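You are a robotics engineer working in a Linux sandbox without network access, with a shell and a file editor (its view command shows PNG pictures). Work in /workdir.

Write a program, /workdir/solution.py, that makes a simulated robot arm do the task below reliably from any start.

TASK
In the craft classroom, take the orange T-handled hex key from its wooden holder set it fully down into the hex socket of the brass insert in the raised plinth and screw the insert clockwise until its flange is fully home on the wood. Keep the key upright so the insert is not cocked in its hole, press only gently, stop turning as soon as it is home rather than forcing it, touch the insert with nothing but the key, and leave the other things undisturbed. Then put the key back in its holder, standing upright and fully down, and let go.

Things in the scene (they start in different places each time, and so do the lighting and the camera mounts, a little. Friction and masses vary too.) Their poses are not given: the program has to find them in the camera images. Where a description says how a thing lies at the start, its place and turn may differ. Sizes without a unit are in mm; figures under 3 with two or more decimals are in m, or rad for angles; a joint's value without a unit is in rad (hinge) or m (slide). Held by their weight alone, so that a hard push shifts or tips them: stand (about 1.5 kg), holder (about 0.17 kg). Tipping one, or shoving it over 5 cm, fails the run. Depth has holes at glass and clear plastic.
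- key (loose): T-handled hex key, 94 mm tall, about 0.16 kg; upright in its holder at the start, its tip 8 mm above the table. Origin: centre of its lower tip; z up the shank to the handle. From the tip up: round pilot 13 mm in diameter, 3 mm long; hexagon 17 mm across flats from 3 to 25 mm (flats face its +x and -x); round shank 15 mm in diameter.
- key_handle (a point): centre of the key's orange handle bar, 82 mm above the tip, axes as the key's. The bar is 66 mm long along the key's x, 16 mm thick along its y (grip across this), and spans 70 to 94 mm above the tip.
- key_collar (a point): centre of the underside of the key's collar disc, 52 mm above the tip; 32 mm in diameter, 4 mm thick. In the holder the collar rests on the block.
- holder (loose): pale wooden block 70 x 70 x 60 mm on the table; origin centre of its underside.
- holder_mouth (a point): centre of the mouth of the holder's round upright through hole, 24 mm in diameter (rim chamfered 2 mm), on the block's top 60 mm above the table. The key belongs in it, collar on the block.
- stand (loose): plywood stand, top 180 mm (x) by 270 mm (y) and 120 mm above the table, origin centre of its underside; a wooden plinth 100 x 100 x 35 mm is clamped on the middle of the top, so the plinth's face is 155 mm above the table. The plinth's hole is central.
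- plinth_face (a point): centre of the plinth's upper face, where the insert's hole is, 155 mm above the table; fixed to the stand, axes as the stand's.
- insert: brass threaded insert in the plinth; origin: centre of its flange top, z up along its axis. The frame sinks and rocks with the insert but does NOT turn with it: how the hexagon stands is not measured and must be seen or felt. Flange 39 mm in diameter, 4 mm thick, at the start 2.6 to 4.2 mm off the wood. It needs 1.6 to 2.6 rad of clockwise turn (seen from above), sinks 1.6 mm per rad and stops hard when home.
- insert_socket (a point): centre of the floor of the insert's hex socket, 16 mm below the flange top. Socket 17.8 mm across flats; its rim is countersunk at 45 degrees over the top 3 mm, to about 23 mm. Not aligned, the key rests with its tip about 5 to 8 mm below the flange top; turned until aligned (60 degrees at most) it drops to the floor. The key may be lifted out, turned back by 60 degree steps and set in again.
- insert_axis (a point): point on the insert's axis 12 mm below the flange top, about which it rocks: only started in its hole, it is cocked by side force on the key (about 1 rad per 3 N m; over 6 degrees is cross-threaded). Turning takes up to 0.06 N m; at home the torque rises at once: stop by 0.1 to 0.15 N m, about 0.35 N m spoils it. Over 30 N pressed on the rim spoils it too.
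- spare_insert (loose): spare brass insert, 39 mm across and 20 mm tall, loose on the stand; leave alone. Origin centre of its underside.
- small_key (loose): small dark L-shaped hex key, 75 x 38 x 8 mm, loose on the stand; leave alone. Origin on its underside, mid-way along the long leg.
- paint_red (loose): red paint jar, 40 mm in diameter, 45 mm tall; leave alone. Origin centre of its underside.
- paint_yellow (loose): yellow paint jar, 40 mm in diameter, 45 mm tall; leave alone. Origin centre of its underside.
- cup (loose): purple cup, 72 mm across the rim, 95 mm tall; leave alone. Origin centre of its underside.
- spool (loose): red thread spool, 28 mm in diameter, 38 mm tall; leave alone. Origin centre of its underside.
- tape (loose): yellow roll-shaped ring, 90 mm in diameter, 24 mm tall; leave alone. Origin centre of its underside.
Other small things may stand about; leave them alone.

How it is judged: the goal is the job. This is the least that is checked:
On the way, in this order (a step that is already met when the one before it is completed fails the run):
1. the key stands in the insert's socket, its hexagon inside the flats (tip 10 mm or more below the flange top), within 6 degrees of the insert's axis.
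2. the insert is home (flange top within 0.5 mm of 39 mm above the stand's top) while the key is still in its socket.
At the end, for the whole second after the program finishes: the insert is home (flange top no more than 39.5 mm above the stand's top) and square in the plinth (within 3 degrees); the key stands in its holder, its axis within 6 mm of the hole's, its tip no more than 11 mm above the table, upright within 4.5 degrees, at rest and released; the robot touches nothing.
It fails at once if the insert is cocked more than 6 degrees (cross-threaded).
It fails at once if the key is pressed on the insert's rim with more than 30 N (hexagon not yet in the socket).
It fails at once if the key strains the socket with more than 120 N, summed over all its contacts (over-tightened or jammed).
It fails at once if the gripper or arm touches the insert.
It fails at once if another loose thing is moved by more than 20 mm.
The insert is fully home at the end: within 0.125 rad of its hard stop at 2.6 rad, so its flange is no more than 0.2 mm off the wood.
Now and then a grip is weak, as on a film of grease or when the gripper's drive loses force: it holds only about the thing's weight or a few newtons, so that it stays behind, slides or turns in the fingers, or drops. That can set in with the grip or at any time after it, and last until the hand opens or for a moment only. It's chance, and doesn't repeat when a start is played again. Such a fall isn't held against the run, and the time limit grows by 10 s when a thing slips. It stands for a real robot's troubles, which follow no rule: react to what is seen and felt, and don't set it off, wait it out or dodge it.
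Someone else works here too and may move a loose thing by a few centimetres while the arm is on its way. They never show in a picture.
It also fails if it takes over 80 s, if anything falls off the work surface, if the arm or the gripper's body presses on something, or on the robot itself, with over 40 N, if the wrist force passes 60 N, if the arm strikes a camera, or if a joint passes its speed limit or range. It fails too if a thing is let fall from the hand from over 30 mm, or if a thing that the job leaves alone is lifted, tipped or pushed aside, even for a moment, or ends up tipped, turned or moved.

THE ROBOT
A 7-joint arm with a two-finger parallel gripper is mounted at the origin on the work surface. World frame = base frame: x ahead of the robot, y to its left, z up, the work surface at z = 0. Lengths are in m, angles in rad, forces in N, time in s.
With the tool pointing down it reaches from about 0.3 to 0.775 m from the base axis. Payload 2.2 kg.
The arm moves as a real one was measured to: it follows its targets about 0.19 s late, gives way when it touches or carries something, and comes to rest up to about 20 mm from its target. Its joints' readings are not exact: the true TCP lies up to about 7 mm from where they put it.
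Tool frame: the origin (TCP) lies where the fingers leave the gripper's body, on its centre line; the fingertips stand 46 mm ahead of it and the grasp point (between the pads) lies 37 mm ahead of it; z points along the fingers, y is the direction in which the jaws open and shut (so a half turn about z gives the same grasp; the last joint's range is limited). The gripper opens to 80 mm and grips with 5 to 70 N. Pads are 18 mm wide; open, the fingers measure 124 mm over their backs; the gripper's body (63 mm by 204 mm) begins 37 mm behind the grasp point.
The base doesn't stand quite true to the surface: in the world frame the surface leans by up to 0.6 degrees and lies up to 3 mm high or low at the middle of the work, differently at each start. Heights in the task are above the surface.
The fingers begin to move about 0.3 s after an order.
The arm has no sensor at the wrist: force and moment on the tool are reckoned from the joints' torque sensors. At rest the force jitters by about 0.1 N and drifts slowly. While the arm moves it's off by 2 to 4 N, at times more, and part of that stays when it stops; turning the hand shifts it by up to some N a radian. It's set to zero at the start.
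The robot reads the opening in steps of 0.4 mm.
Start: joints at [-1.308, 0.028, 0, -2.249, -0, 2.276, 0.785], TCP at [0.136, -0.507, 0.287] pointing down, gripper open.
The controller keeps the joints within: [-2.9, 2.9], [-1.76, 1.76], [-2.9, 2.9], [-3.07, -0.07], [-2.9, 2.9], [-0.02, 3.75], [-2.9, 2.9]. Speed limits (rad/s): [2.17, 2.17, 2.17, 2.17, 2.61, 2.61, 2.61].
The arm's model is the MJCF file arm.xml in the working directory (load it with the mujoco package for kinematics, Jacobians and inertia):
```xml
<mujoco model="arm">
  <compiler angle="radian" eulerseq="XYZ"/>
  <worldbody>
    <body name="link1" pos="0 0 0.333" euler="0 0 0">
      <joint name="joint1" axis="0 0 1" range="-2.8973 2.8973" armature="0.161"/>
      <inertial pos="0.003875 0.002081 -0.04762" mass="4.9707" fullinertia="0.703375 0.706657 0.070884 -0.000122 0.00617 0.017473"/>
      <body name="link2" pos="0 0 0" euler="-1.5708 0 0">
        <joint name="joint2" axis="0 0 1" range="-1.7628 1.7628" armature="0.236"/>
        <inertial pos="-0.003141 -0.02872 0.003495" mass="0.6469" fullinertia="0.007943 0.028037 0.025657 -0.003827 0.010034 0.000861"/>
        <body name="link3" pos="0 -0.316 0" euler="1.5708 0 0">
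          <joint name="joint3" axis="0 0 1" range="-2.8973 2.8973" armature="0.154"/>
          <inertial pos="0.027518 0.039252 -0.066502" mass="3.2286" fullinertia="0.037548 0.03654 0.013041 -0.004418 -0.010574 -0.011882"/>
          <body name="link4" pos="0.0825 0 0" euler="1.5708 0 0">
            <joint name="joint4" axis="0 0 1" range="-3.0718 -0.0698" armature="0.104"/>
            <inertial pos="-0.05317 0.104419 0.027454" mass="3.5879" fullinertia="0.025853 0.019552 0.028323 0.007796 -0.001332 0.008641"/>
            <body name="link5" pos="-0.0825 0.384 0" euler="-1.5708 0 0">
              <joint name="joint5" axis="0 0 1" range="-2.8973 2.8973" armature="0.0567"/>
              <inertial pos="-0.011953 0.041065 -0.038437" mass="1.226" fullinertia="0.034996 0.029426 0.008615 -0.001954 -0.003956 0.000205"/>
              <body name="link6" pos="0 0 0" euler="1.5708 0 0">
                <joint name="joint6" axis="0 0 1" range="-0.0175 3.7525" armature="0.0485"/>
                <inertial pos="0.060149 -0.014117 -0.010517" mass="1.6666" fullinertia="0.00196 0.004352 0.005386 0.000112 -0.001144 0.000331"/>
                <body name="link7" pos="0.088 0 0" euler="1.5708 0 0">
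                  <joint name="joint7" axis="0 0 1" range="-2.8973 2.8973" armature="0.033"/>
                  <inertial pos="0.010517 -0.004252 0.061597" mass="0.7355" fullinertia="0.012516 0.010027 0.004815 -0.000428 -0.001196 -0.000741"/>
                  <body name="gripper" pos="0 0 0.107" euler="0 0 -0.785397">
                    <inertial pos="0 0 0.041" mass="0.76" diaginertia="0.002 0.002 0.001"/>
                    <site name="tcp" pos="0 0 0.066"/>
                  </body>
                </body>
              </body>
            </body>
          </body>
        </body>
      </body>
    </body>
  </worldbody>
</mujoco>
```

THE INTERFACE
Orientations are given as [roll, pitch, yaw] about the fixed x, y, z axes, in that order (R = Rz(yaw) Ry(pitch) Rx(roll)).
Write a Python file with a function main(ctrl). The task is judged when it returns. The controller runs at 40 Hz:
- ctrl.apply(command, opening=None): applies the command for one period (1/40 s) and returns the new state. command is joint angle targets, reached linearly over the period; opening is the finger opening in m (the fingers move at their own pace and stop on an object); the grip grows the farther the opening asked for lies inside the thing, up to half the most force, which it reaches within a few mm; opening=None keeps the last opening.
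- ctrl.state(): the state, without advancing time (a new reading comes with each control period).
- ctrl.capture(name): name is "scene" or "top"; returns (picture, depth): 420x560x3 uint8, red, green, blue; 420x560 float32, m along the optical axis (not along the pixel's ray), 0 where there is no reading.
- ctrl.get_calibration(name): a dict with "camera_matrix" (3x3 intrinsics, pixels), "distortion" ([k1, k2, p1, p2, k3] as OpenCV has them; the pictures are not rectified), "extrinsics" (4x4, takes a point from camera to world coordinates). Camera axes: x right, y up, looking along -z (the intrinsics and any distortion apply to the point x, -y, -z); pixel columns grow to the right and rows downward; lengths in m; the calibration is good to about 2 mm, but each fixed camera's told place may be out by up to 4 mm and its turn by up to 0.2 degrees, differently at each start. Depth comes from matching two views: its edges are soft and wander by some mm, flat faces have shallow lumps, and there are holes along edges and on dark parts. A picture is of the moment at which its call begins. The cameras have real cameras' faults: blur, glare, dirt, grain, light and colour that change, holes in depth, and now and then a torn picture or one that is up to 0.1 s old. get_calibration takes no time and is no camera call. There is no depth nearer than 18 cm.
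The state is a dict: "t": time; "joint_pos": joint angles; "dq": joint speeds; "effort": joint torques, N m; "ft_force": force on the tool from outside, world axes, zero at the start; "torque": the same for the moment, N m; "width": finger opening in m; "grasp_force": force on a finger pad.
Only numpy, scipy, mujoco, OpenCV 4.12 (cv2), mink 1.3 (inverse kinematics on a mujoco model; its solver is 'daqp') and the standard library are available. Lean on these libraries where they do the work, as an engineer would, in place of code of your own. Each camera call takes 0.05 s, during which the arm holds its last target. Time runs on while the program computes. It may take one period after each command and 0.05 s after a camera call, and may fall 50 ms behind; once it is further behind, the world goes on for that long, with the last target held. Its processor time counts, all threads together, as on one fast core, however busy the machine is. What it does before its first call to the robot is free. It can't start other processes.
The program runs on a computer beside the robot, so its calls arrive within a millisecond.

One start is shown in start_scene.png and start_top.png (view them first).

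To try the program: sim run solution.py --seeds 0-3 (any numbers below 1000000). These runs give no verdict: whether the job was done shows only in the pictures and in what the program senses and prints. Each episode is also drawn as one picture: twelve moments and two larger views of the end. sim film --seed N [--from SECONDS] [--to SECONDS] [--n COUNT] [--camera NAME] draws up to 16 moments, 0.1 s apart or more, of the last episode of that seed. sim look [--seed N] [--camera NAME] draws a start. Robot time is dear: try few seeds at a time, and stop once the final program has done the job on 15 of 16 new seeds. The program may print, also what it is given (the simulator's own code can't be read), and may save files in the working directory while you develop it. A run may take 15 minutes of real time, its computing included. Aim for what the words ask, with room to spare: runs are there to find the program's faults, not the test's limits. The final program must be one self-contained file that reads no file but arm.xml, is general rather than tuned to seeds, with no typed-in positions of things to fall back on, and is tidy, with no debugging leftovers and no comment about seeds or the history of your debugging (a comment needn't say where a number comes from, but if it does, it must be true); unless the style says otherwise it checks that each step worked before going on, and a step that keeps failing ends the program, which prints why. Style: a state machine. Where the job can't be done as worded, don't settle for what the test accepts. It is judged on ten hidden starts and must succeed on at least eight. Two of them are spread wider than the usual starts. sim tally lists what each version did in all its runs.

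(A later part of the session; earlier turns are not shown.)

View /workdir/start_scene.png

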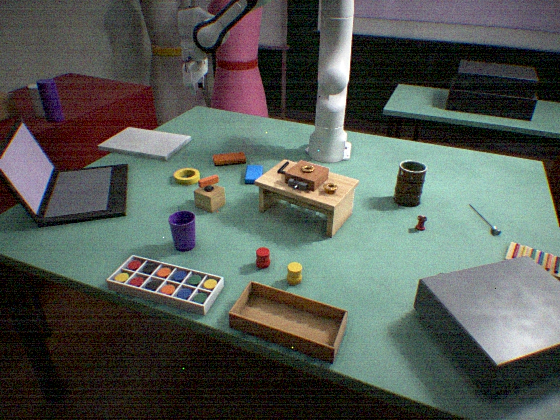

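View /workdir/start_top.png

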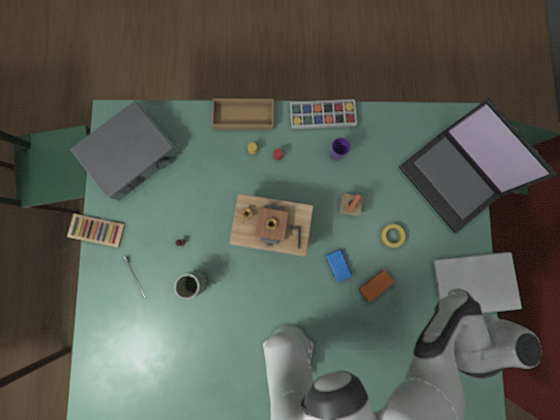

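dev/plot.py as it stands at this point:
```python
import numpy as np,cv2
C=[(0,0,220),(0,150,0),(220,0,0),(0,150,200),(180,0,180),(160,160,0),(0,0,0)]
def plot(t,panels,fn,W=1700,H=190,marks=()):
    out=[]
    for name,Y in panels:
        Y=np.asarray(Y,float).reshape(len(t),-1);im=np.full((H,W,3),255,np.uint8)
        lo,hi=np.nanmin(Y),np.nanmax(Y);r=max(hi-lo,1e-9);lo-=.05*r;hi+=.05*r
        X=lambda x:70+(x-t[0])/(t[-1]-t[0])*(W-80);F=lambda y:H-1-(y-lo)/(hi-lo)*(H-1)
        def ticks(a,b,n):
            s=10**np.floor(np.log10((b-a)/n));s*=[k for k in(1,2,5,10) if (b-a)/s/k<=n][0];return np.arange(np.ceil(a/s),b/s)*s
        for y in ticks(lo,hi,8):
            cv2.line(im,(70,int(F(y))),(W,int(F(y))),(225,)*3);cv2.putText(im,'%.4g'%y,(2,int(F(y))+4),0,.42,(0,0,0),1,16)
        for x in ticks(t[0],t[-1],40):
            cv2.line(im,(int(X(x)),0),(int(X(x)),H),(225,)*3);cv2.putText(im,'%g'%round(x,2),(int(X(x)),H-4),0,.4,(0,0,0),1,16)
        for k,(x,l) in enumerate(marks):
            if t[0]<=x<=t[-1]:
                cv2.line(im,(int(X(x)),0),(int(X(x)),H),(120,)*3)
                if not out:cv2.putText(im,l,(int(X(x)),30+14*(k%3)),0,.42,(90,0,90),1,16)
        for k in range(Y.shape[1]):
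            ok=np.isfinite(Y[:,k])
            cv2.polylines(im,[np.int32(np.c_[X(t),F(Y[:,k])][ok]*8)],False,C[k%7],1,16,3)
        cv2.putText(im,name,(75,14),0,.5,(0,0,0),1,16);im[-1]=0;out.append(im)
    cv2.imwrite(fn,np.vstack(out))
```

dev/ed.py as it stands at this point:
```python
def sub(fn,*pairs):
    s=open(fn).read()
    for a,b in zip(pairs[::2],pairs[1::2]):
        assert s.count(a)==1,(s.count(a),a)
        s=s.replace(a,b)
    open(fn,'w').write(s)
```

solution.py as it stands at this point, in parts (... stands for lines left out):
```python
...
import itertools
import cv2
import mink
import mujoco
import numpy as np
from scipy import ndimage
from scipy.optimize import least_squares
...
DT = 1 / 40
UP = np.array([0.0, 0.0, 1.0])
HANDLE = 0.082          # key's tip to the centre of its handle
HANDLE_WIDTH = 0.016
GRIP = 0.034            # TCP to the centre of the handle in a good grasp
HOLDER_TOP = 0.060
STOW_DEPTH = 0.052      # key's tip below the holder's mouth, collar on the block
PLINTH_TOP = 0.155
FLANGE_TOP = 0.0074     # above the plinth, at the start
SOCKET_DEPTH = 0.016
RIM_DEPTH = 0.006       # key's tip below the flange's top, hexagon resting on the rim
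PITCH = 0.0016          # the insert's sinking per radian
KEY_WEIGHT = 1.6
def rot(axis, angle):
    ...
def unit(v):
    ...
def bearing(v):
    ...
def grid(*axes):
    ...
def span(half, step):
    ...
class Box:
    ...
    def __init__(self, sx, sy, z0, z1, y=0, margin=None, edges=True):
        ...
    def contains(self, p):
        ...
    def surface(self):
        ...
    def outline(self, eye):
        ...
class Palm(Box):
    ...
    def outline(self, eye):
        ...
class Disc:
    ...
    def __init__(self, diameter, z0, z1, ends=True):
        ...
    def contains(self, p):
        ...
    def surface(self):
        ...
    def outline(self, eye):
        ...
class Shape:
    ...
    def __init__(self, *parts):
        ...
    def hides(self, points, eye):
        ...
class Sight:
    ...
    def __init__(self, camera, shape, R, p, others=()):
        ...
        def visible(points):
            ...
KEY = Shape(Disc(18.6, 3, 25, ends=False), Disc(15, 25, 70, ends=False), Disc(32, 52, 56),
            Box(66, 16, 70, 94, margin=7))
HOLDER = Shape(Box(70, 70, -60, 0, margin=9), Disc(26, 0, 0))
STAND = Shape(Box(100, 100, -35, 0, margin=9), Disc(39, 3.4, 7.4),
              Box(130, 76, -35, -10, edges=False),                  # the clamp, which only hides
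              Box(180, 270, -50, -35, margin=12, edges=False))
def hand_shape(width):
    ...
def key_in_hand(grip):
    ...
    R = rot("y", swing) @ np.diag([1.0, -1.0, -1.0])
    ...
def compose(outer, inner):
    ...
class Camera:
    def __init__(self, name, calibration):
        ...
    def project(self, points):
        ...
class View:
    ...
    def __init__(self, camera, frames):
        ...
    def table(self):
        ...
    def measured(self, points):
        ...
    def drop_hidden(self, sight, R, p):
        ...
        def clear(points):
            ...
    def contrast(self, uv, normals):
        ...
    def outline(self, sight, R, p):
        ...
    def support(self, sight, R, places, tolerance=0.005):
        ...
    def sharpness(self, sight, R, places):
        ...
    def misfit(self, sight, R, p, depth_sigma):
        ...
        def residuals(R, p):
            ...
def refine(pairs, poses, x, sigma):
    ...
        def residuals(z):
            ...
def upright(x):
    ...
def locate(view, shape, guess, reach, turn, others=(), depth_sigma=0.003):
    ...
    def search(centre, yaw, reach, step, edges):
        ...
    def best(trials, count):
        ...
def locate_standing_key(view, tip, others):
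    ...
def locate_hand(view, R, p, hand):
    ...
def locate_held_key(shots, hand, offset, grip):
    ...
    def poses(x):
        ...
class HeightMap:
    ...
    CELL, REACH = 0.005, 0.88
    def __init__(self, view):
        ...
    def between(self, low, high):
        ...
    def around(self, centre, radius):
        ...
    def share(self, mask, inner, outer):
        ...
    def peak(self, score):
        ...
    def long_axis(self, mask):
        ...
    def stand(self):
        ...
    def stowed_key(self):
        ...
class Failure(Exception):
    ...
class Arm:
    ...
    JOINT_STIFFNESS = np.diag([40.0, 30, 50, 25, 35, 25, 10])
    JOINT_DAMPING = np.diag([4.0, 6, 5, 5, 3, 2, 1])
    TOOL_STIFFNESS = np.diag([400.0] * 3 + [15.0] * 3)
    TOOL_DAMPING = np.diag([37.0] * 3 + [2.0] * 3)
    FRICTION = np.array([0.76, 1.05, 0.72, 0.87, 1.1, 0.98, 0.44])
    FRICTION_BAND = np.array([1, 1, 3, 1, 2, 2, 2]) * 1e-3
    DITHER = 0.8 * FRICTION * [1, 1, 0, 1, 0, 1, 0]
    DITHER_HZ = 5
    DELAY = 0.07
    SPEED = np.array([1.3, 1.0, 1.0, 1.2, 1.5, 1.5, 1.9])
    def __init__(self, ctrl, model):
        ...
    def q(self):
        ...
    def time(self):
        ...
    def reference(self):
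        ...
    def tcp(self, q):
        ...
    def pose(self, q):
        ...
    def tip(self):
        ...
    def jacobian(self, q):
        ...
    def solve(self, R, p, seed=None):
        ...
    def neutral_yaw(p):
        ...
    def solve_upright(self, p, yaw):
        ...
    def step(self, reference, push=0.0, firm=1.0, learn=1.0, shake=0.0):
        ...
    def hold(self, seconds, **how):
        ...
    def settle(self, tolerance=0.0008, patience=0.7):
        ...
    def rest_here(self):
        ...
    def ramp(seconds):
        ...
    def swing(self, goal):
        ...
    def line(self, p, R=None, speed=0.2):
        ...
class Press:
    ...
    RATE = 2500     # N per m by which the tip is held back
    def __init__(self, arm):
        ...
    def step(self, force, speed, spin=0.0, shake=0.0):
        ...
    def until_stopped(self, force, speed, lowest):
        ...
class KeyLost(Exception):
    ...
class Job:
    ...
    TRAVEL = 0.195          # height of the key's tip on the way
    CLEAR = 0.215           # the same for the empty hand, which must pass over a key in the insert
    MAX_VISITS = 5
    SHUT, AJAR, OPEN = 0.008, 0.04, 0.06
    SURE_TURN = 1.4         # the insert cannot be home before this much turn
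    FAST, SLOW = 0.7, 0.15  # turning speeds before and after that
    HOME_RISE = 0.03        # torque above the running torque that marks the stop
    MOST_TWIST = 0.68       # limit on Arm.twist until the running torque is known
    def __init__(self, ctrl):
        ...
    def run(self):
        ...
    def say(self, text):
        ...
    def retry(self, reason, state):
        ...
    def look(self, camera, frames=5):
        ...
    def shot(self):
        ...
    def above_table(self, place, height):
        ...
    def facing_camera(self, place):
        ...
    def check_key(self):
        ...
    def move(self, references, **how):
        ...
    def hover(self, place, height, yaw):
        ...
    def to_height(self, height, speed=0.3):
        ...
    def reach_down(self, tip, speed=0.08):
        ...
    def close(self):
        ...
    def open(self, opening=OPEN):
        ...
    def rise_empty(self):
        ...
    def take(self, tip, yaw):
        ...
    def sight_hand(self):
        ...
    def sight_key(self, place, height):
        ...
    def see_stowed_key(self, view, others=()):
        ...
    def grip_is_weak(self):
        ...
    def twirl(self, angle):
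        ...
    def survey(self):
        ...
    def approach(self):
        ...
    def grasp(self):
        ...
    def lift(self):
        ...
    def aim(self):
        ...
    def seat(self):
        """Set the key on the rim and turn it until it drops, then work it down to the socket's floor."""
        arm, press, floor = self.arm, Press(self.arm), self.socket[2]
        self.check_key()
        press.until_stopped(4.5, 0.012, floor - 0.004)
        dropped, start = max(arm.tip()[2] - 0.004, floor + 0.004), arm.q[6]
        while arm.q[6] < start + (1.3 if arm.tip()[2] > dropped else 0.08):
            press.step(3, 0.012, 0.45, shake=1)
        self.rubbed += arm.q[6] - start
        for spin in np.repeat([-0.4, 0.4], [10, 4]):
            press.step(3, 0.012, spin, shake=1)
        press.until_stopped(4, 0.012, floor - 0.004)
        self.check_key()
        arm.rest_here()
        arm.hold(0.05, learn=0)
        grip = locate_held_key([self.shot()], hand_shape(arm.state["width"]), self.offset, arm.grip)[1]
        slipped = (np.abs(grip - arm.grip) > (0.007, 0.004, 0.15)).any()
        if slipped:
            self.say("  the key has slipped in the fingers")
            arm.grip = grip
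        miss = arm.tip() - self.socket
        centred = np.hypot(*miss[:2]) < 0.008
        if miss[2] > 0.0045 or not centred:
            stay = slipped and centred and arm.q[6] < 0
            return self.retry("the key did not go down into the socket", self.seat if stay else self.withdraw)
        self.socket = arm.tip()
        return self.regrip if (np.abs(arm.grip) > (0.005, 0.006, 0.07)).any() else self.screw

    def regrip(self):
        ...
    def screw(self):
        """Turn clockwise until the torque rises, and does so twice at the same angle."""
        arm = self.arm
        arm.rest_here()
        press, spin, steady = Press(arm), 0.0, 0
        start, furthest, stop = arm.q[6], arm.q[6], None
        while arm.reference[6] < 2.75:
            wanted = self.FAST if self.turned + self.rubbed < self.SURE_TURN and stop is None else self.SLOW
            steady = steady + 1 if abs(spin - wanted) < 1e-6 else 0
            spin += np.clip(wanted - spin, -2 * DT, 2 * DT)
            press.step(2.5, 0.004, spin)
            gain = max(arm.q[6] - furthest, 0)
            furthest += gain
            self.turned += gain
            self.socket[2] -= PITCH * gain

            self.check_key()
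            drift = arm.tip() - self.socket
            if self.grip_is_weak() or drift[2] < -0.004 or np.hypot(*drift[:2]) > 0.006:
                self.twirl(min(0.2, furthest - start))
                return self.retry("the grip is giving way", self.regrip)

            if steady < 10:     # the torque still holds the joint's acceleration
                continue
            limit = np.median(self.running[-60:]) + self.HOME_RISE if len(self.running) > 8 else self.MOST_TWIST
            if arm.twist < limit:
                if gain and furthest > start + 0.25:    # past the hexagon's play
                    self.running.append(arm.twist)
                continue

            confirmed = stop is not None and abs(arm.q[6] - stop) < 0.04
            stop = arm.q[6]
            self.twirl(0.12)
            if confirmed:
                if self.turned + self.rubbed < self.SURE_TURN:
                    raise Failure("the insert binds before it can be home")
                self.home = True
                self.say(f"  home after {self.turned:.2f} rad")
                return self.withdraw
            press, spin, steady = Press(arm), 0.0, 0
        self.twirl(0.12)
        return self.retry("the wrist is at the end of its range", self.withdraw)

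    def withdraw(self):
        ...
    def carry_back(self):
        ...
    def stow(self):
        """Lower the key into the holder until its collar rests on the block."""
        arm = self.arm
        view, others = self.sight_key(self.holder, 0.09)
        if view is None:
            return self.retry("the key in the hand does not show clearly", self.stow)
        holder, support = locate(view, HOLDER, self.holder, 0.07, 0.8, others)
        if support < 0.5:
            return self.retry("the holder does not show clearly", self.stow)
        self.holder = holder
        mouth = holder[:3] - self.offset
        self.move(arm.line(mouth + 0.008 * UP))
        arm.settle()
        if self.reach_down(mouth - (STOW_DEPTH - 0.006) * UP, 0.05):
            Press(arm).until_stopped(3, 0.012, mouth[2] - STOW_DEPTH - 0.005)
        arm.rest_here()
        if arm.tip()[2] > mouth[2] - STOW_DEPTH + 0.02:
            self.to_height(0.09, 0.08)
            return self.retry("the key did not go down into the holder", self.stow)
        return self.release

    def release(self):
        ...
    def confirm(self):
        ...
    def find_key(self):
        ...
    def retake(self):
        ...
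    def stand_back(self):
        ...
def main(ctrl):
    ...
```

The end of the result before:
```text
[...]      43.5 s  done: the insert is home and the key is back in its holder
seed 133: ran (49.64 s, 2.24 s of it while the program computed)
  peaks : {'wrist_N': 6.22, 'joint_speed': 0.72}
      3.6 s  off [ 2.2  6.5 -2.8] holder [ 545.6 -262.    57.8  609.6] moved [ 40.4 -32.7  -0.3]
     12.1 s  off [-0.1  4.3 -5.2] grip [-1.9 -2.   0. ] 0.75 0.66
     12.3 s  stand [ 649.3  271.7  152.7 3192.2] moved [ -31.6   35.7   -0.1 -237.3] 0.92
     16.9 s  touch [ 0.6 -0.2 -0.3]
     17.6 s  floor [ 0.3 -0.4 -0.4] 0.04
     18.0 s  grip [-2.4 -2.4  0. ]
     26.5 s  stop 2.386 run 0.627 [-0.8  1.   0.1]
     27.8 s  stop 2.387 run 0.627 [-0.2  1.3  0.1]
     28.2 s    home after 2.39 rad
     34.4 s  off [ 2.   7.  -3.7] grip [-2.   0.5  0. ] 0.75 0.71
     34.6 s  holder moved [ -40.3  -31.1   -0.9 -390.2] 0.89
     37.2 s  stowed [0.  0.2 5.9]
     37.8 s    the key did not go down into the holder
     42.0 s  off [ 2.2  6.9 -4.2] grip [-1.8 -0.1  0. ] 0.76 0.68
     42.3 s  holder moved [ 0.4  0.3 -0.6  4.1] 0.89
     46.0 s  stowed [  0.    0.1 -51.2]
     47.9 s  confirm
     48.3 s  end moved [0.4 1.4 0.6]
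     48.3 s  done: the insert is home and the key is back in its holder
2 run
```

```bash
cd /workdir; python - <<'E'
import sys;sys.path.insert(0,'dev')
import pickle,numpy as np
from plot import plot
D=pickle.load(open('data/s133.pkl','rb'));L=D['log'];lag=(L[:,56]-np.roll(L[:,59],3))*1e3;k=(L[:,0]>34.5)&(L[:,0]<46.5)
plot(L[k,0],[('z',L[k,56]*1e3),('lag',lag[k]),('Fz',L[k,31])],'pics/p1.png',marks=D['marks'])
E
```

View /workdir/pics/p1.png

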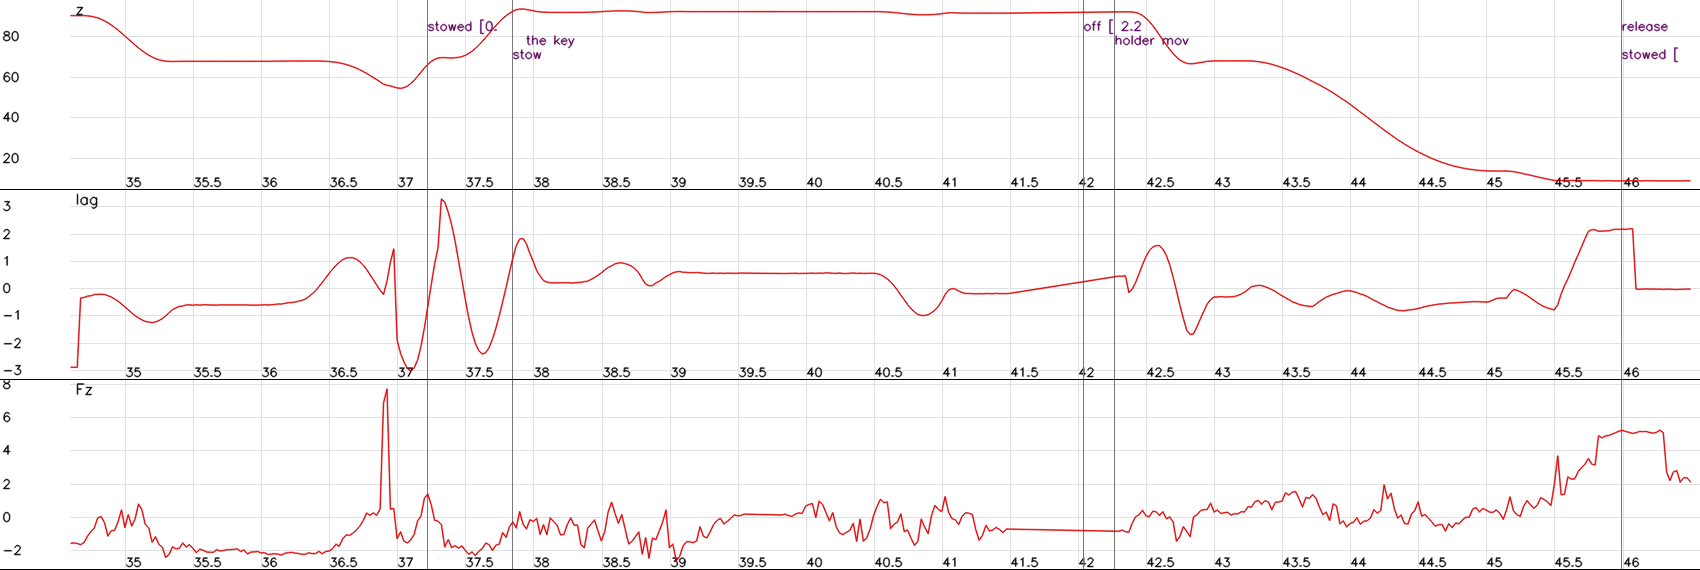

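```bash
cd /workdir/dev; python - <<'E'
from ed import sub
sub('p3_job.py','if self.reach_down(mouth - (STOW_DEPTH - 0.006) * UP, 0.05):','if self.reach_down(mouth - 0.007 * UP, 0.02) and self.reach_down(mouth - (STOW_DEPTH - 0.006) * UP, 0.05):',
'(0.005, 0.006, 0.07)','(0.005, 0.008, 0.07)',
'''        start, furthest, stop = arm.q[6], arm.q[6], None
''','''        start, furthest, stop, height = arm.q[6], arm.q[6], None, arm.tip()[2]
''','''self.say(f"  home after {self.turned:.2f} rad")''','''self.say(f"  home: turned {furthest - start:.2f} rad, sank {1000 * (height - arm.tip()[2]):.1f} mm")''')
E
cd ..; cat dev/p1_vision.py dev/p2_arm.py dev/p3_job.py | grep -v '#D$' > solution.py; wc -l solution.py; awk 'length>120' solution.py; sed -n '/^class Failure/,$p' solution.py
```

```bash
cd /workdir; cat > dev/fin.sh <<'E'
sim run solution.py --seeds $1 | tee -a dev/final.txt | grep -vE ' s  (survey|approach|grasp|lift|aim|seat|screw|withdraw|carry_back|stow|release|confirm)$|printed:' | sed 's/(forces smoothed.*limit)//'
E
bash dev/fin.sh 1000-1007
```

```text
1032 solution.py
class Failure(Exception):
    """The job cannot go on."""


class Arm:
    """Makes the soft, sticky arm follow a reference closely, by inverting a model of its servo.

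    Poses (R, p) are those of the key's tip, or of where it would be if the key were held.
    """

    JOINT_STIFFNESS = np.diag([40.0, 30, 50, 25, 35, 25, 10])
    JOINT_DAMPING = np.diag([4.0, 6, 5, 5, 3, 2, 1])
    TOOL_STIFFNESS = np.diag([400.0] * 3 + [15.0] * 3)
    TOOL_DAMPING = np.diag([37.0] * 3 + [2.0] * 3)
    FRICTION = np.array([0.76, 1.05, 0.72, 0.87, 1.1, 0.98, 0.44])
    FRICTION_BAND = np.array([1, 1, 3, 1, 2, 2, 2]) * 1e-3
    DITHER = 0.8 * FRICTION * [1, 1, 0, 1, 0, 1, 0]
    DITHER_HZ = 5
    DELAY = 0.07
    SPEED = np.array([1.3, 1.0, 1.0, 1.2, 1.5, 1.5, 1.9])

    def __init__(self, ctrl, model):
        self.ctrl, self.model, self.data = ctrl, model, mujoco.MjData(model)
        self.posture = mink.Configuration(model)
        self.task = mink.FrameTask("tcp", "site", position_cost=1.0, orientation_cost=1.0)
        self.still = mink.DofFreezingTask(model, [2])
        self.state = ctrl.state()
        self.references = [self.q] * 4
        self.commands = [np.r_[self.time, self.q]]
        self.bias = np.zeros(7)         # integral torque
        self.grip = np.zeros(3)         # see key_in_hand
        self.opening = 0.06
        self.payload = 0.0
        self.twist = 0.0                # the last joint's drive torque: its friction plus its load

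    @property
    def q(self):
        return np.array(self.state["joint_pos"])

    @property
    def time(self):
        return self.state["t"]

    @property
    def reference(self):
        return self.references[-1]

    def tcp(self, q):
        self.data.qpos[:] = q
        mujoco.mj_kinematics(self.model, self.data)
        return self.data.site_xmat[0].reshape(3, 3).copy(), self.data.site_xpos[0].copy()

    def pose(self, q):
        return compose(self.tcp(q), key_in_hand(self.grip))

    def tip(self):
        return self.pose(self.q)[1]

    def jacobian(self, q):
        self.data.qpos[:] = q
        mujoco.mj_fwdPosition(self.model, self.data)
        J = np.zeros((6, 7))
        mujoco.mj_jacSite(self.model, self.data, J[:3], J[3:], 0)
        return J

    def solve(self, R, p, seed=None):
        """Joint angles for a pose. The third joint is kept still, so that fewer joints have to unstick."""
        Rk, pk = key_in_hand(self.grip)
        R, p = R @ Rk.T, p - R @ Rk.T @ pk
        self.task.set_target(mink.SE3.from_rotation_and_translation(mink.SO3.from_matrix(R), p))
        self.posture.update(np.array(self.reference if seed is None else seed, float))
        for _ in range(40):
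            if np.abs(self.task.compute_error(self.posture)).max() < 1e-6:
                if (np.abs(self.posture.q[:, None] - self.model.jnt_range) > 0.04).all():
                    return self.posture.q
                break
            change = mink.solve_ik(self.posture, [self.task], 1.0, "daqp", damping=1e-6, constraints=[self.still])
            self.posture.integrate_inplace(change.clip(-0.3, 0.3), 1.0)
        raise Failure(f"the place {p.round(3)} is out of reach")

    @staticmethod
    def neutral_yaw(p):
        """The key's yaw above the place p with the last joint at zero; that joint turns it clockwise."""
        return bearing(p) + np.pi / 4

    def solve_upright(self, p, yaw):
        return self.solve(rot("z", yaw), p, [bearing(p), 0.2, 0, -2, 0, 2.2, self.neutral_yaw(p) - yaw])

    def step(self, reference, push=0.0, firm=1.0, learn=1.0, shake=0.0):
        """One control period. `firm` and `learn` weight the joints' feedback and integral action;
        `push` adds a downward force; `shake` weights a dither that keeps the joints from sticking."""
        q, t, past = self.q, self.time, self.references
        J = self.jacobian(q)
        K = self.JOINT_STIFFNESS + J.T @ self.TOOL_STIFFNESS @ J
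        D = self.JOINT_DAMPING + J.T @ self.TOOL_DAMPING @ J
        error = (0.8 * past[0] + 0.2 * past[1] - q) * firm      # against the reference DELAY ago
        speed = (reference - past[-1]) / DT
        inertia = np.zeros(7)
        mujoco.mj_mulM(self.model, self.data, inertia, (reference - 2 * past[-1] + past[-2]) / DT ** 2)
        self.bias += learn * 2.5 * DT * np.diag(K) * (error.clip(-0.008, 0.008) - error.clip(-0.0006, 0.0006))
        lagging = firm * ((past[1] - past[0]) / DT - self.state["dq"])
        heading = np.clip((speed / 6 + error + 0.08 * lagging) / self.FRICTION_BAND, -1, 1)
        torque = (D @ speed + firm * inertia + self.bias + 0.6 * K @ error + 0.9 * self.FRICTION * heading
                  + J[2] * (self.payload - push))
        torque += shake * self.DITHER * np.sin(2 * np.pi * self.DITHER_HZ * t)
        command = reference + np.linalg.solve(K, torque)
        self.state = self.ctrl.apply(command, self.opening)
        self.references = past[1:] + [reference]
        self.commands = self.commands[-7:] + [np.r_[self.time, command]]

        times, *sent = np.transpose(self.commands)
        acting = [np.interp((t + self.time) / 2 - self.DELAY, times, c) for c in sent]
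        self.twist = K[6] @ (acting - (q + self.q) / 2) - D[6] @ (self.q - q) / (self.time - t)

    def hold(self, seconds, **how):
        for _ in range(round(seconds / DT)):
            self.step(self.reference, **how)

    def settle(self, tolerance=0.0008, patience=0.7):
        goal = self.pose(self.reference)[1]
        self.hold(0.1)
        for _ in range(round(patience / DT)):
            before = self.q
            self.step(self.reference)
            if np.linalg.norm(self.tip() - goal) < tolerance and np.abs(self.q - before).max() < 0.01 * DT:
                break

    def rest_here(self):
        self.references = [self.q] * 4

    @staticmethod
    def ramp(seconds):
        u = np.linspace(0, 1, int(seconds / DT) + 2)[1:]
        return u ** 3 * (10 - 15 * u + 6 * u * u)

    def swing(self, goal):
        """References along a straight line in joint space."""
        start = self.reference
        seconds = (np.abs(goal - start) / self.SPEED).max()
        for u in self.ramp(max(1.9 * seconds, 1.5 * seconds ** 0.5, 0.3)):
            yield start + u * (goal - start)

    def line(self, p, R=None, speed=0.2):
        """References that take the tip along a straight line."""
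        R0, p0 = self.pose(self.reference)
        turn = np.zeros(3) if R is None else cv2.Rodrigues(R @ R0.T)[0]
        length = np.linalg.norm(p - p0)
        for u in self.ramp(max(1.9 * length / speed, 3 * length ** 0.5, 0.3 + np.linalg.norm(turn))):
            yield self.solve(cv2.Rodrigues(u * turn)[0] @ R0, p0 + u * (p - p0))


class Press:
    """Lowers the key until it is stopped, then leans on it with a set force, giving way sideways."""

    RATE = 2500     # N per m by which the tip is held back

    def __init__(self, arm):
        self.arm = arm
        self.R, self.p = arm.pose(arm.reference)
        self.aim = self.p[2]
        self.heights = []

    def step(self, force, speed, spin=0.0, shake=0.0):
        """One control period, turning clockwise at `spin`; True if the key is at rest under the full force."""
        tip = self.arm.tip()
        self.aim -= speed * DT
        self.p[2] = min(self.p[2], max(self.aim, tip[2] - 0.001 - 0.1 * speed))
        self.aim = max(self.aim, self.p[2] - force / self.RATE)
        push = self.RATE * (self.p[2] - self.aim)
        free = max(0.0, 1 - push / 2.5)
        self.p[:2] += (1 - free) * 4 * DT * (tip - self.p)[:2]
        self.R = rot("z", -spin * DT) @ self.R
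        self.arm.step(self.arm.solve(self.R, self.p), push, firm=free, learn=free, shake=(1 - free) * shake)
        self.heights = self.heights + [tip[2]] if push > 0.9 * force else []
        return len(self.heights) >= 10 and self.heights[-8] - tip[2] < 0.0002

    def until_stopped(self, force, speed, lowest):
        """Go on until the key is at rest, but not below the height `lowest`."""
        for _ in range(round(6 / DT)):
            if self.step(force, speed) or self.arm.tip()[2] < lowest:
                break


# ---------------------------------------------------------------- the job

class KeyLost(Exception):
    """The key has left the fingers."""


class Job:
    """The state machine: each state is a method that returns the next one.

    Things are placed as the scene camera sees them. `offset` is where that camera sees the hand, less
    where the joints put it; it is measured anew beside each target, which cancels the errors of both.
    """

    TRAVEL = 0.195          # height of the key's tip on the way
    CLEAR = 0.215           # the same for the empty hand, which must pass over a key in the insert
    MAX_VISITS = 5
    SHUT, AJAR, OPEN = 0.008, 0.04, 0.06
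    SURE_TURN = 1.4         # the insert cannot be home before this much turn
    FAST, SLOW = 0.7, 0.15  # turning speeds before and after that
    HOME_RISE = 0.03        # torque above the running torque that marks the stop
    MOST_TWIST = 0.68       # limit on Arm.twist until the running torque is known

    def __init__(self, ctrl):
        self.ctrl = ctrl
        self.arm = Arm(ctrl, mujoco.MjModel.from_xml_path("arm.xml"))
        self.top, self.scene = (Camera(name, ctrl.get_calibration(name)) for name in ("top", "scene"))
        self.table = self.stand = self.holder = None
        self.socket = None          # centre of the socket's floor, as the joints would put it
        self.offset = np.zeros(3)
        self.turned = 0.0           # turn given to the seated key
        self.rubbed = 0.0           # turn on the rim, which may have dragged the insert along
        self.running = []           # drive torques while the insert was turning
        self.home = False
        self.trouble = None         # why the last step was repeated

    def run(self):
        state, visits = self.survey, {}
        while state:
            name = state.__name__
            visits[name] = visits.get(name, 0) + 1
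            if visits[name] > self.MAX_VISITS:
                raise Failure(f"the step '{name}' was tried {self.MAX_VISITS} times: {self.trouble}")
            self.say(name)
            try:
                state = state()
            except KeyLost:
                state = self.retry("the key is not in the fingers", self.find_key)

    # ---- helpers

    def say(self, text):
        print(f"{self.ctrl.state()['t']:5.1f} s  {text}")

    def retry(self, reason, state):
        self.trouble = reason
        self.say(f"  {reason}")
        return state

    def look(self, camera, frames=5):
        return View(camera, [self.ctrl.capture(camera.name) for _ in range(frames)])

    def shot(self):
        """A view from the scene camera, and the TCP's pose in it."""
        before = self.arm.q
        view = self.look(self.scene)
        return view, *self.arm.tcp((before + self.ctrl.state()["joint_pos"]) / 2)

    def above_table(self, place, height):
        return np.r_[place[:2], self.table @ [*place[:2], 1] + height]

    def facing_camera(self, place):
        return bearing(self.scene.origin - place[:3])

    def check_key(self):
        if self.arm.payload and self.arm.state["width"] < HANDLE_WIDTH - 0.004:
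            raise KeyLost

    def move(self, references, **how):
        for reference in references:
            self.arm.step(reference, **how)
        self.check_key()

    def hover(self, place, height, yaw):
        self.move(self.arm.swing(self.arm.solve_upright(self.above_table(place, height) - self.offset, yaw)))

    def to_height(self, height, speed=0.3):
        tip = self.arm.pose(self.arm.reference)[1]
        self.move(self.arm.line(self.above_table(tip, height - self.offset[2]), speed=speed))

    def reach_down(self, tip, speed=0.08):
        """Lower the hand; False, and back up, if it meets something."""
        arm = self.arm
        start, force = arm.tip(), arm.state["ft_force"][2]
        for reference in arm.line(tip, speed=speed):
            arm.step(reference)
            if arm.state["ft_force"][2] - force > 6:
                arm.rest_here()
                self.move(arm.line(start))
                return False
        return True

    def close(self):
        """Close the fingers; True if they stop on the handle."""
        arm = self.arm
        arm.settle()
        arm.opening, arm.payload = self.SHUT, KEY_WEIGHT
        arm.hold(0.75, learn=0)
        return abs(arm.state["width"] - HANDLE_WIDTH) < 0.002

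    def open(self, opening=OPEN):
        arm = self.arm
        arm.opening, arm.payload = opening, 0.0
        for _ in range(round(2 / DT)):
            arm.step(arm.reference, learn=0)
            if arm.state["width"] > opening - 0.004:
                return
        raise Failure("the fingers do not open")

    def rise_empty(self):
        self.open()
        self.arm.grip = np.zeros(3)
        self.to_height(self.CLEAR)

    def take(self, tip, yaw):
        """Grasp a standing key that the camera sees at this tip and yaw; True if the handle is held."""
        arm, tip = self.arm, tip - self.offset
        neutral = arm.neutral_yaw(tip)
        wrists = (neutral - yaw) % np.pi - np.array([0, np.pi])
        wrist = min(wrists[np.abs(wrists) < 2.6], key=lambda w: abs(w - arm.q[6]))
        self.move(arm.swing(arm.solve_upright(tip + 0.04 * UP, neutral - wrist)))
        arm.opening = self.AJAR
        if not (self.reach_down(tip) and self.close()):
            return False
        if self.grip_is_weak():
            self.say("  the grip is weak, gripping again")
            self.open(self.AJAR)
            return self.close()
        return True

    def sight_hand(self):
        """Show the camera the empty hand; returns the view and what stands in it."""
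        self.arm.settle(0.002)
        view, R, p = self.shot()
        hand = hand_shape(self.arm.state["width"])
        offset, support = locate_hand(view, R, p, hand)
        if support < 0.4:
            return None, None
        self.offset = offset
        return view, [(hand, R, p + offset)]

    def sight_key(self, place, height):
        """Show the camera the held key from two sides; returns the last view and what stands in it."""
        arm, shots = self.arm, []
        for turn in (0, np.pi / 2):
            self.hover(place, height, self.facing_camera(place) + turn)
            arm.settle(0.002)
            shots.append(self.shot())
        self.check_key()
        hand = hand_shape(arm.state["width"])
        offset, support = locate_hand(*shots[0], hand)
        offset, grip, clarity = locate_held_key(shots, hand, offset, arm.grip)
        if support < 0.4 or clarity < 0.25:
            return None, None
        self.offset, arm.grip = offset, grip
        view, R, p = shots[-1]
        return view, [(hand, R, p + offset), (KEY, *compose((R, p + offset), key_in_hand(grip)))]

    def see_stowed_key(self, view, others=()):
        """Update the holder's place; returns the yaw of the key that stands in it, or None."""
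        holder, support = locate(view, HOLDER, self.holder, 0.07, 0.8, others)
        if support < 0.5:
            return None
        self.holder = holder
        return locate_standing_key(view, holder[:3] - STOW_DEPTH * UP, [*others, (HOLDER, *upright(holder))])

    def grip_is_weak(self):
        return self.arm.state["grasp_force"] < 28 or self.arm.state["width"] > HANDLE_WIDTH + 0.0015

    def twirl(self, angle):
        """Turn the key counter-clockwise on the spot."""
        self.arm.rest_here()
        R, p = self.arm.pose(self.arm.q)
        self.move(self.arm.line(p, rot("z", angle) @ R), learn=0)

    # ---- states

    def survey(self):
        """Find the stand and the key from above."""
        heights = HeightMap(self.look(self.top))
        self.table = self.look(self.scene, 3).table()
        stand, key = heights.stand(), heights.stowed_key()
        if stand is None:
            return self.retry("the stand is not to be seen", self.survey)
        if key is None:
            return self.retry("no key stands in the holder (a fallen key cannot be picked up)", self.survey)
        self.stand = np.r_[self.above_table(stand, PLINTH_TOP), stand[2]]
        self.holder = np.r_[self.above_table(key, HOLDER_TOP), 0]
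        return self.approach

    def approach(self):
        """Bring the open hand over the key, its broad side to the scene camera."""
        self.hover(self.holder, 0.17, self.facing_camera(self.holder))
        self.to_height(0.065)
        return self.grasp

    def grasp(self):
        """See hand, holder and key in one view, then take the key by its handle."""
        view, others = self.sight_hand()
        if view is None:
            return self.retry("the hand does not show clearly", self.grasp)
        yaw = self.see_stowed_key(view, others)
        if yaw is None:
            return self.retry("the key is not where it was", self.stand_back)
        beside = np.abs((self.holder[:3] - self.stand[:3]) @ rot("z", self.stand[3]))[:2] - (0.09, 0.135)
        overhangs = np.linalg.norm(beside.clip(0)) < 0.11
        self.arm.grip = np.array([0, 0.004 if overhangs else 0, 0])     # a higher hold clears the stand's top
        if not self.take(self.holder[:3] - STOW_DEPTH * UP, yaw):
            return self.retry("the fingers missed the handle", self.stand_back)
        return self.lift

    def lift(self):
        self.to_height(self.TRAVEL, 0.25)
        return self.stow if self.home else self.aim

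    def aim(self):
        """Bring the key's tip over the socket, with the last joint wound back for the whole turn."""
        arm = self.arm
        view, others = self.sight_key(self.stand, self.TRAVEL - 0.005)
        if view is None:
            return self.retry("the key in the hand does not show clearly", self.aim)
        stand, support = locate(view, STAND, self.stand, 0.065, 0.36, others)
        if support < 0.6:
            return self.retry("the stand does not show clearly", self.aim)
        self.stand = stand
        flange = stand[:3] + (FLANGE_TOP - PITCH * self.turned) * UP - self.offset
        self.socket = flange - SOCKET_DEPTH * UP
        self.move(arm.swing(arm.solve_upright(flange + 0.008 * UP, arm.neutral_yaw(flange) + 1.7)))
        arm.settle()
        return self.seat

    def seat(self):
        """Set the key on the rim and turn it until it drops, then work it down to the socket's floor."""
        arm, press, floor = self.arm, Press(self.arm), self.socket[2]
        self.check_key()
        press.until_stopped(4.5, 0.012, floor - 0.004)
        dropped, start = max(arm.tip()[2] - 0.004, floor + 0.004), arm.q[6]
        while arm.q[6] < start + (1.3 if arm.tip()[2] > dropped else 0.08):
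            press.step(3, 0.012, 0.45, shake=1)
        self.rubbed += arm.q[6] - start
        for spin in np.repeat([-0.4, 0.4], [10, 4]):
            press.step(3, 0.012, spin, shake=1)
        press.until_stopped(4, 0.012, floor - 0.004)
        self.check_key()
        arm.rest_here()
        arm.hold(0.05, learn=0)
        grip = locate_held_key([self.shot()], hand_shape(arm.state["width"]), self.offset, arm.grip)[1]
        slipped = (np.abs(grip - arm.grip) > (0.007, 0.004, 0.15)).any()
        if slipped:
            self.say("  the key has slipped in the fingers")
            arm.grip = grip
        miss = arm.tip() - self.socket
        centred = np.hypot(*miss[:2]) < 0.008
        if miss[2] > 0.0045 or not centred:
            stay = slipped and centred and arm.q[6] < 0
            return self.retry("the key did not go down into the socket", self.seat if stay else self.withdraw)
        self.socket = arm.tip()
        return self.regrip if (np.abs(arm.grip) > (0.005, 0.008, 0.07)).any() else self.screw

    def regrip(self):
        """Take a fresh, centred hold of the key while it stands in the socket."""
        arm = self.arm
        arm.rest_here()
        self.open(self.AJAR)
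        arm.grip = np.zeros(3)
        self.move(arm.line(self.socket, rot("z", bearing(arm.pose(arm.q)[0][:, 0]))))
        if not self.close():
            return self.retry("the fingers missed the handle", self.retake)
        return self.screw

    def screw(self):
        """Turn clockwise until the torque rises, and does so twice at the same angle."""
        arm = self.arm
        arm.rest_here()
        press, spin, steady = Press(arm), 0.0, 0
        start, furthest, stop, height = arm.q[6], arm.q[6], None, arm.tip()[2]
        while arm.reference[6] < 2.75:
            wanted = self.FAST if self.turned + self.rubbed < self.SURE_TURN and stop is None else self.SLOW
            steady = steady + 1 if abs(spin - wanted) < 1e-6 else 0
            spin += np.clip(wanted - spin, -2 * DT, 2 * DT)
            press.step(2.5, 0.004, spin)
            gain = max(arm.q[6] - furthest, 0)
            furthest += gain
            self.turned += gain
            self.socket[2] -= PITCH * gain

            self.check_key()
            drift = arm.tip() - self.socket
            if self.grip_is_weak() or drift[2] < -0.004 or np.hypot(*drift[:2]) > 0.006:
                self.twirl(min(0.2, furthest - start))
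                return self.retry("the grip is giving way", self.regrip)

            if steady < 10:     # the torque still holds the joint's acceleration
                continue
            limit = np.median(self.running[-60:]) + self.HOME_RISE if len(self.running) > 8 else self.MOST_TWIST
            if arm.twist < limit:
                if gain and furthest > start + 0.25:    # past the hexagon's play
                    self.running.append(arm.twist)
                continue

            confirmed = stop is not None and abs(arm.q[6] - stop) < 0.04
            stop = arm.q[6]
            self.twirl(0.12)
            if confirmed:
                if self.turned + self.rubbed < self.SURE_TURN:
                    raise Failure("the insert binds before it can be home")
                self.home = True
                self.say(f"  home: turned {furthest - start:.2f} rad, sank {1000 * (height - arm.tip()[2]):.1f} mm")
                return self.withdraw
            press, spin, steady = Press(arm), 0.0, 0
        self.twirl(0.12)
        return self.retry("the wrist is at the end of its range", self.withdraw)

    def withdraw(self):
        self.arm.rest_here()
        self.to_height(self.TRAVEL, 0.08)
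        return self.carry_back if self.home else self.aim

    def carry_back(self):
        self.hover(self.holder, self.TRAVEL, self.facing_camera(self.holder))
        return self.stow

    def stow(self):
        """Lower the key into the holder until its collar rests on the block."""
        arm = self.arm
        view, others = self.sight_key(self.holder, 0.09)
        if view is None:
            return self.retry("the key in the hand does not show clearly", self.stow)
        holder, support = locate(view, HOLDER, self.holder, 0.07, 0.8, others)
        if support < 0.5:
            return self.retry("the holder does not show clearly", self.stow)
        self.holder = holder
        mouth = holder[:3] - self.offset
        self.move(arm.line(mouth + 0.008 * UP))
        arm.settle()
        if self.reach_down(mouth - 0.007 * UP, 0.02) and self.reach_down(mouth - (STOW_DEPTH - 0.006) * UP, 0.05):
            Press(arm).until_stopped(3, 0.012, mouth[2] - STOW_DEPTH - 0.005)
        arm.rest_here()
        if arm.tip()[2] > mouth[2] - STOW_DEPTH + 0.02:
            self.to_height(0.09, 0.08)
            return self.retry("the key did not go down into the holder", self.stow)
        return self.release

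    def release(self):
        self.open()
        self.to_height(0.11)
        self.arm.settle(0.002)
        return self.confirm

    def confirm(self):
        if self.see_stowed_key(self.look(self.scene)) is None:
            return self.retry("the key does not stand in its holder", self.stand_back)
        self.say("done: the insert is home and the key is back in its holder")
        return None

    def find_key(self):
        """After losing the key, look whether it is in the holder; if not, try the insert."""
        self.rise_empty()
        self.arm.settle(0.002)
        if self.see_stowed_key(self.look(self.scene)) is None:
            return self.retake
        return self.confirm if self.home else self.approach

    def retake(self):
        """Take the key again if it has stayed standing in the insert."""
        self.rise_empty()
        self.hover(self.stand, self.CLEAR, self.facing_camera(self.stand))
        view, others = self.sight_hand()
        if view is None:
            return self.retry("the hand does not show clearly", self.retake)
        stand, support = locate(view, STAND, self.stand, 0.065, 0.36, others)
        for depth in (SOCKET_DEPTH, RIM_DEPTH):
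            tip = stand[:3] + (FLANGE_TOP - PITCH * self.turned - depth) * UP
            yaw = locate_standing_key(view, tip, others + [(STAND, *upright(stand))])
            if support > 0.6 and yaw is not None:
                if self.take(tip, yaw):
                    return self.withdraw
                return self.retry("the fingers missed the handle", self.retake)
        return self.retry("the key is not in the insert", self.stand_back)

    def stand_back(self):
        """Take the empty hand out of the top camera's way."""
        arm = self.arm
        self.rise_empty()
        aside = np.array([0.16, np.copysign(0.48, arm.q[0])])
        self.hover(aside, self.CLEAR, arm.neutral_yaw(aside) - arm.q[6].clip(-2, 2))
        return self.survey


def main(ctrl):
    try:
        Job(ctrl).run()
    except Failure as failure:
        print(f"Stopped: {failure}")
```

```text
seed 1000: ran (45.72 s, 1.92 s of it while the program computed)
  peaks : {'wrist_N': 5.94, 'joint_speed': 0.72}
     31.1 s    home: turned 2.81 rad, sank 4.0 mm
     44.4 s  done: the insert is home and the key is back in its holder
seed 1001: ran (46.23 s, 1.9 s of it while the program computed)
  peaks : {'wrist_N': 5.98, 'joint_speed': 0.72}
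     31.1 s    home: turned 2.40 rad, sank 3.4 mm
     44.9 s  done: the insert is home and the key is back in its holder
seed 1002: ran (39.23 s, 1.88 s of it while the program computed)
  peaks : {'wrist_N': 4.41, 'joint_speed': 0.72}
     24.1 s    home: turned 1.77 rad, sank 2.6 mm
     37.9 s  done: the insert is home and the key is back in its holder
seed 1003: ran (44.58 s, 1.81 s of it while the program computed)
  peaks : {'wrist_N': 7.66, 'joint_speed': 0.72}
     30.1 s    home: turned 2.55 rad, sank 3.6 mm
     43.3 s  done: the insert is home and the key is back in its holder
seed 1004: ran (43.69 s, 1.94 s of it while the program computed)
  peaks : {'wrist_N': 5.87, 'joint_speed': 0.72}
     29.0 s    home: turned 2.30 rad, sank 3.3 mm
     42.4 s  done: the insert is home and the key is back in its holder
seed 1005: ran (42.6 s, 1.82 s of it while the program computed)
  peaks : {'wrist_N': 8.42, 'joint_speed': 0.72}
     27.9 s    home: turned 2.41 rad, sank 3.5 mm
     41.3 s  done: the insert is home and the key is back in its holder
seed 1006: ran (40.46 s, 1.81 s of it while the program computed)
  peaks : {'wrist_N': 5.44, 'joint_speed': 0.72}
     25.8 s    home: turned 1.82 rad, sank 2.7 mm
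     39.2 s  done: the insert is home and the key is back in its holder
seed 1007: ran (40.41 s, 1.86 s of it while the program computed)
  peaks : {'wrist_N': 5.89, 'joint_speed': 0.72}
     26.0 s    home: turned 2.05 rad, sank 3.1 mm
     39.1 s  done: the insert is home and the key is back in its holder
seed 1000 drawn, picture: /workdir/pics/film_93_1000.png
seed 1001 drawn, picture: /workdir/pics/film_93_1001.png
seed 1002 drawn, picture: /workdir/pics/film_93_1002.png
seed 1003 drawn, picture: /workdir/pics/film_93_1003.png
seed 1004 drawn, picture: /workdir/pics/film_93_1004.png
seed 1005 drawn, picture: /workdir/pics/film_93_1005.png
seed 1006 drawn, picture: /workdir/pics/film_93_1006.png
seed 1007 drawn, picture: /workdir/pics/film_93_1007.png
8 run
```

```bash
cd /workdir; bash dev/fin.sh 1008-1015; sim tally | tail -8; grep -nE '#D|seed [0-9]|pickle|open\(f' solution.py
```

View /workdir/pics/film_93_1005.png

```text
seed 1008: ran (47.51 s, 1.93 s of it while the program computed)
  peaks : {'wrist_N': 7.0, 'joint_speed': 0.72}
     32.2 s    home: turned 2.69 rad, sank 3.8 mm
     46.2 s  done: the insert is home and the key is back in its holder
seed 1009: ran (44.09 s, 1.92 s of it while the program computed)
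  peaks : {'wrist_N': 6.05, 'joint_speed': 0.73}
     29.4 s    home: turned 1.94 rad, sank 2.7 mm
     42.8 s  done: the insert is home and the key is back in its holder
seed 1010: ran (53.92 s, 2.37 s of it while the program computed)
  peaks : {'wrist_N': 5.4, 'joint_speed': 0.73}
      9.2 s    the key is not in the fingers
      9.2 s  find_key
     39.3 s    home: turned 2.27 rad, sank 3.3 mm
     52.6 s  done: the insert is home and the key is back in its holder
seed 1011: ran (46.23 s, 1.93 s of it while the program computed)
  peaks : {'wrist_N': 6.1, 'joint_speed': 0.72}
     30.8 s    home: turned 2.23 rad, sank 3.2 mm
     44.9 s  done: the insert is home and the key is back in its holder
seed 1012: ran (48.29 s, 1.87 s of it while the program computed)
  peaks : {'wrist_N': 5.36, 'joint_speed': 0.73}
     33.2 s    home: turned 2.67 rad, sank 3.8 mm
     47.0 s  done: the insert is home and the key is back in its holder
seed 1013: ran (43.3 s, 1.8 s of it while the program computed)
  peaks : {'wrist_N': 5.6, 'joint_speed': 0.72}
     28.6 s    home: turned 2.12 rad, sank 3.0 mm
     42.0 s  done: the insert is home and the key is back in its holder
seed 1014: ran (42.98 s, 1.78 s of it while the program computed)
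  peaks : {'wrist_N': 5.41, 'joint_speed': 0.72}
     28.0 s    home: turned 2.33 rad, sank 3.4 mm
     41.7 s  done: the insert is home and the key is back in its holder
seed 1015: ran (48.07 s, 1.79 s of it while the program computed)
  peaks : {'wrist_N': 5.45, 'joint_speed': 0.72}
     32.9 s    home: turned 2.60 rad, sank 3.8 mm
     46.8 s  done: the insert is home and the key is back in its holder
seed 1008 drawn, picture: /workdir/pics/film_101_1008.png
seed 1009 drawn, picture: /workdir/pics/film_101_1009.png
seed 1010 drawn, picture: /workdir/pics/film_101_1010.png
seed 1011 drawn, picture: /workdir/pics/film_101_1011.png
seed 1012 drawn, picture: /workdir/pics/film_101_1012.png
seed 1013 drawn, picture: /workdir/pics/film_101_1013.png
seed 1014 drawn, picture: /workdir/pics/film_101_1014.png
seed 1015 drawn, picture: /workdir/pics/film_101_1015.png
8 run
version 12, dev/run.py: 1 runs, on seeds 22; peak wrist force 6 N, highest fall 0 mm, largest shift of a thing to be left alone 0 mm
version 13, dev/run.py: 1 runs, on seeds 23; peak wrist force 4 N, highest fall 2 mm, largest shift of a thing to be left alone 0 mm
version 14, dev/run.py: 1 runs, on seeds 3; peak wrist force 7 N, highest fall 0 mm, largest shift of a thing to be left alone 0 mm
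version 15, dev/run.py: 1 runs, on seeds 24; peak wrist force 4 N, highest fall 20 mm, largest shift of a thing to be left alone 0 mm
version 16, dev/run2.py: 40 runs, on seeds 100-139; peak wrist force 0 N, highest fall 0 mm, largest shift of a thing to be left alone 0 mm
version 17, dev/run.py: 1 runs, on seeds 23; peak wrist force 5 N, highest fall 4 mm, largest shift of a thing to be left alone 0 mm
version 18, dev/run.py: 2 runs, on seeds 133,136; peak wrist force 6 N, highest fall 0 mm, largest shift of a thing to be left alone 0 mm
version 19, solution.py as it stands: 16 runs, on seeds 1000-1015; peak wrist force 8 N, highest fall 0 mm, largest shift of a thing to be left alone 0 mm
```

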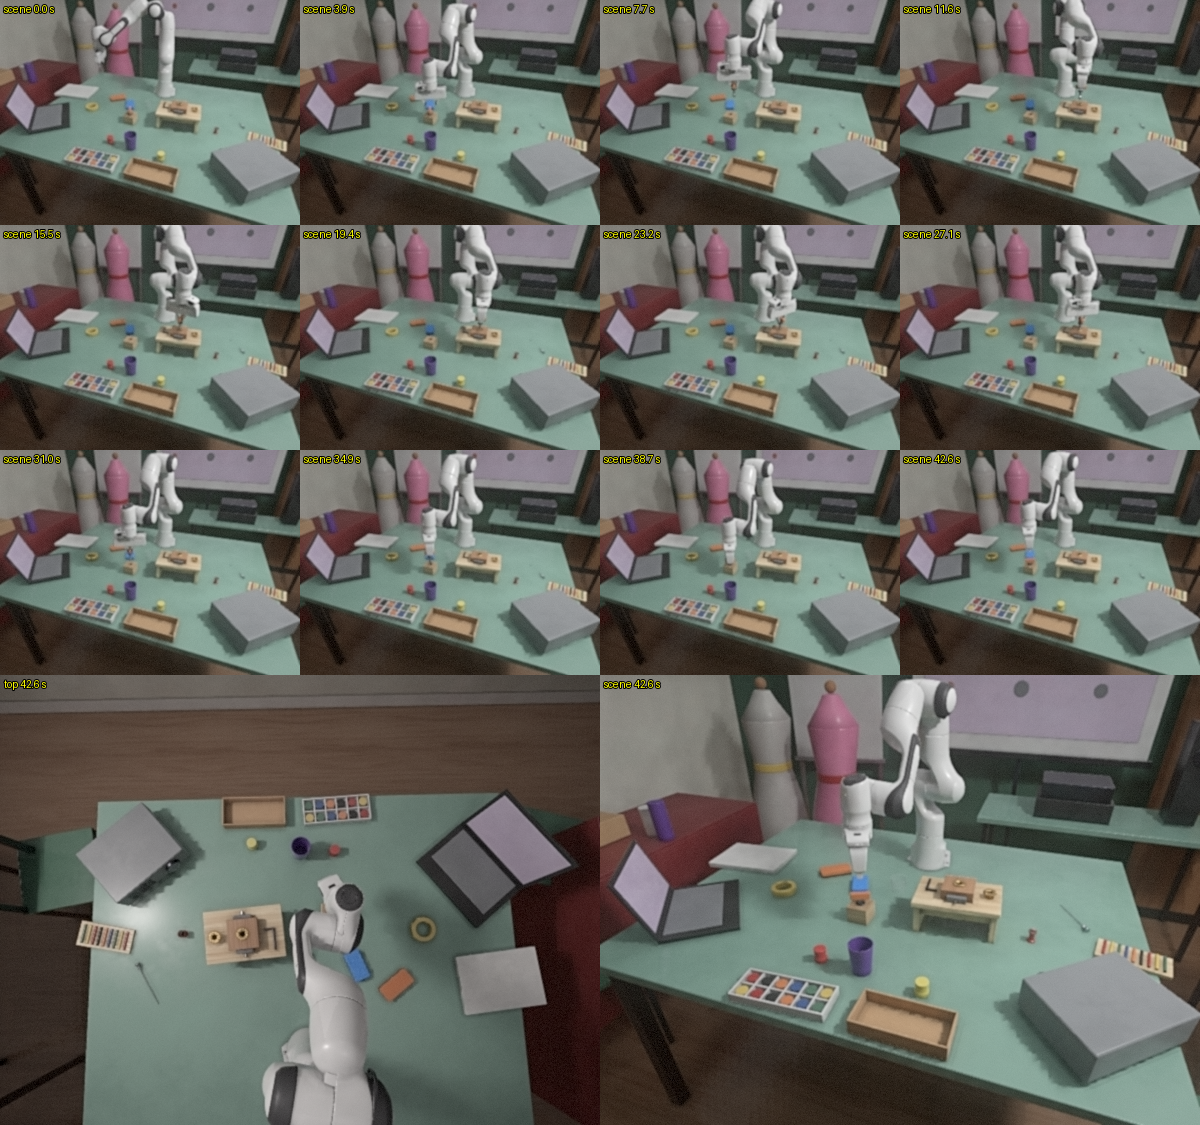

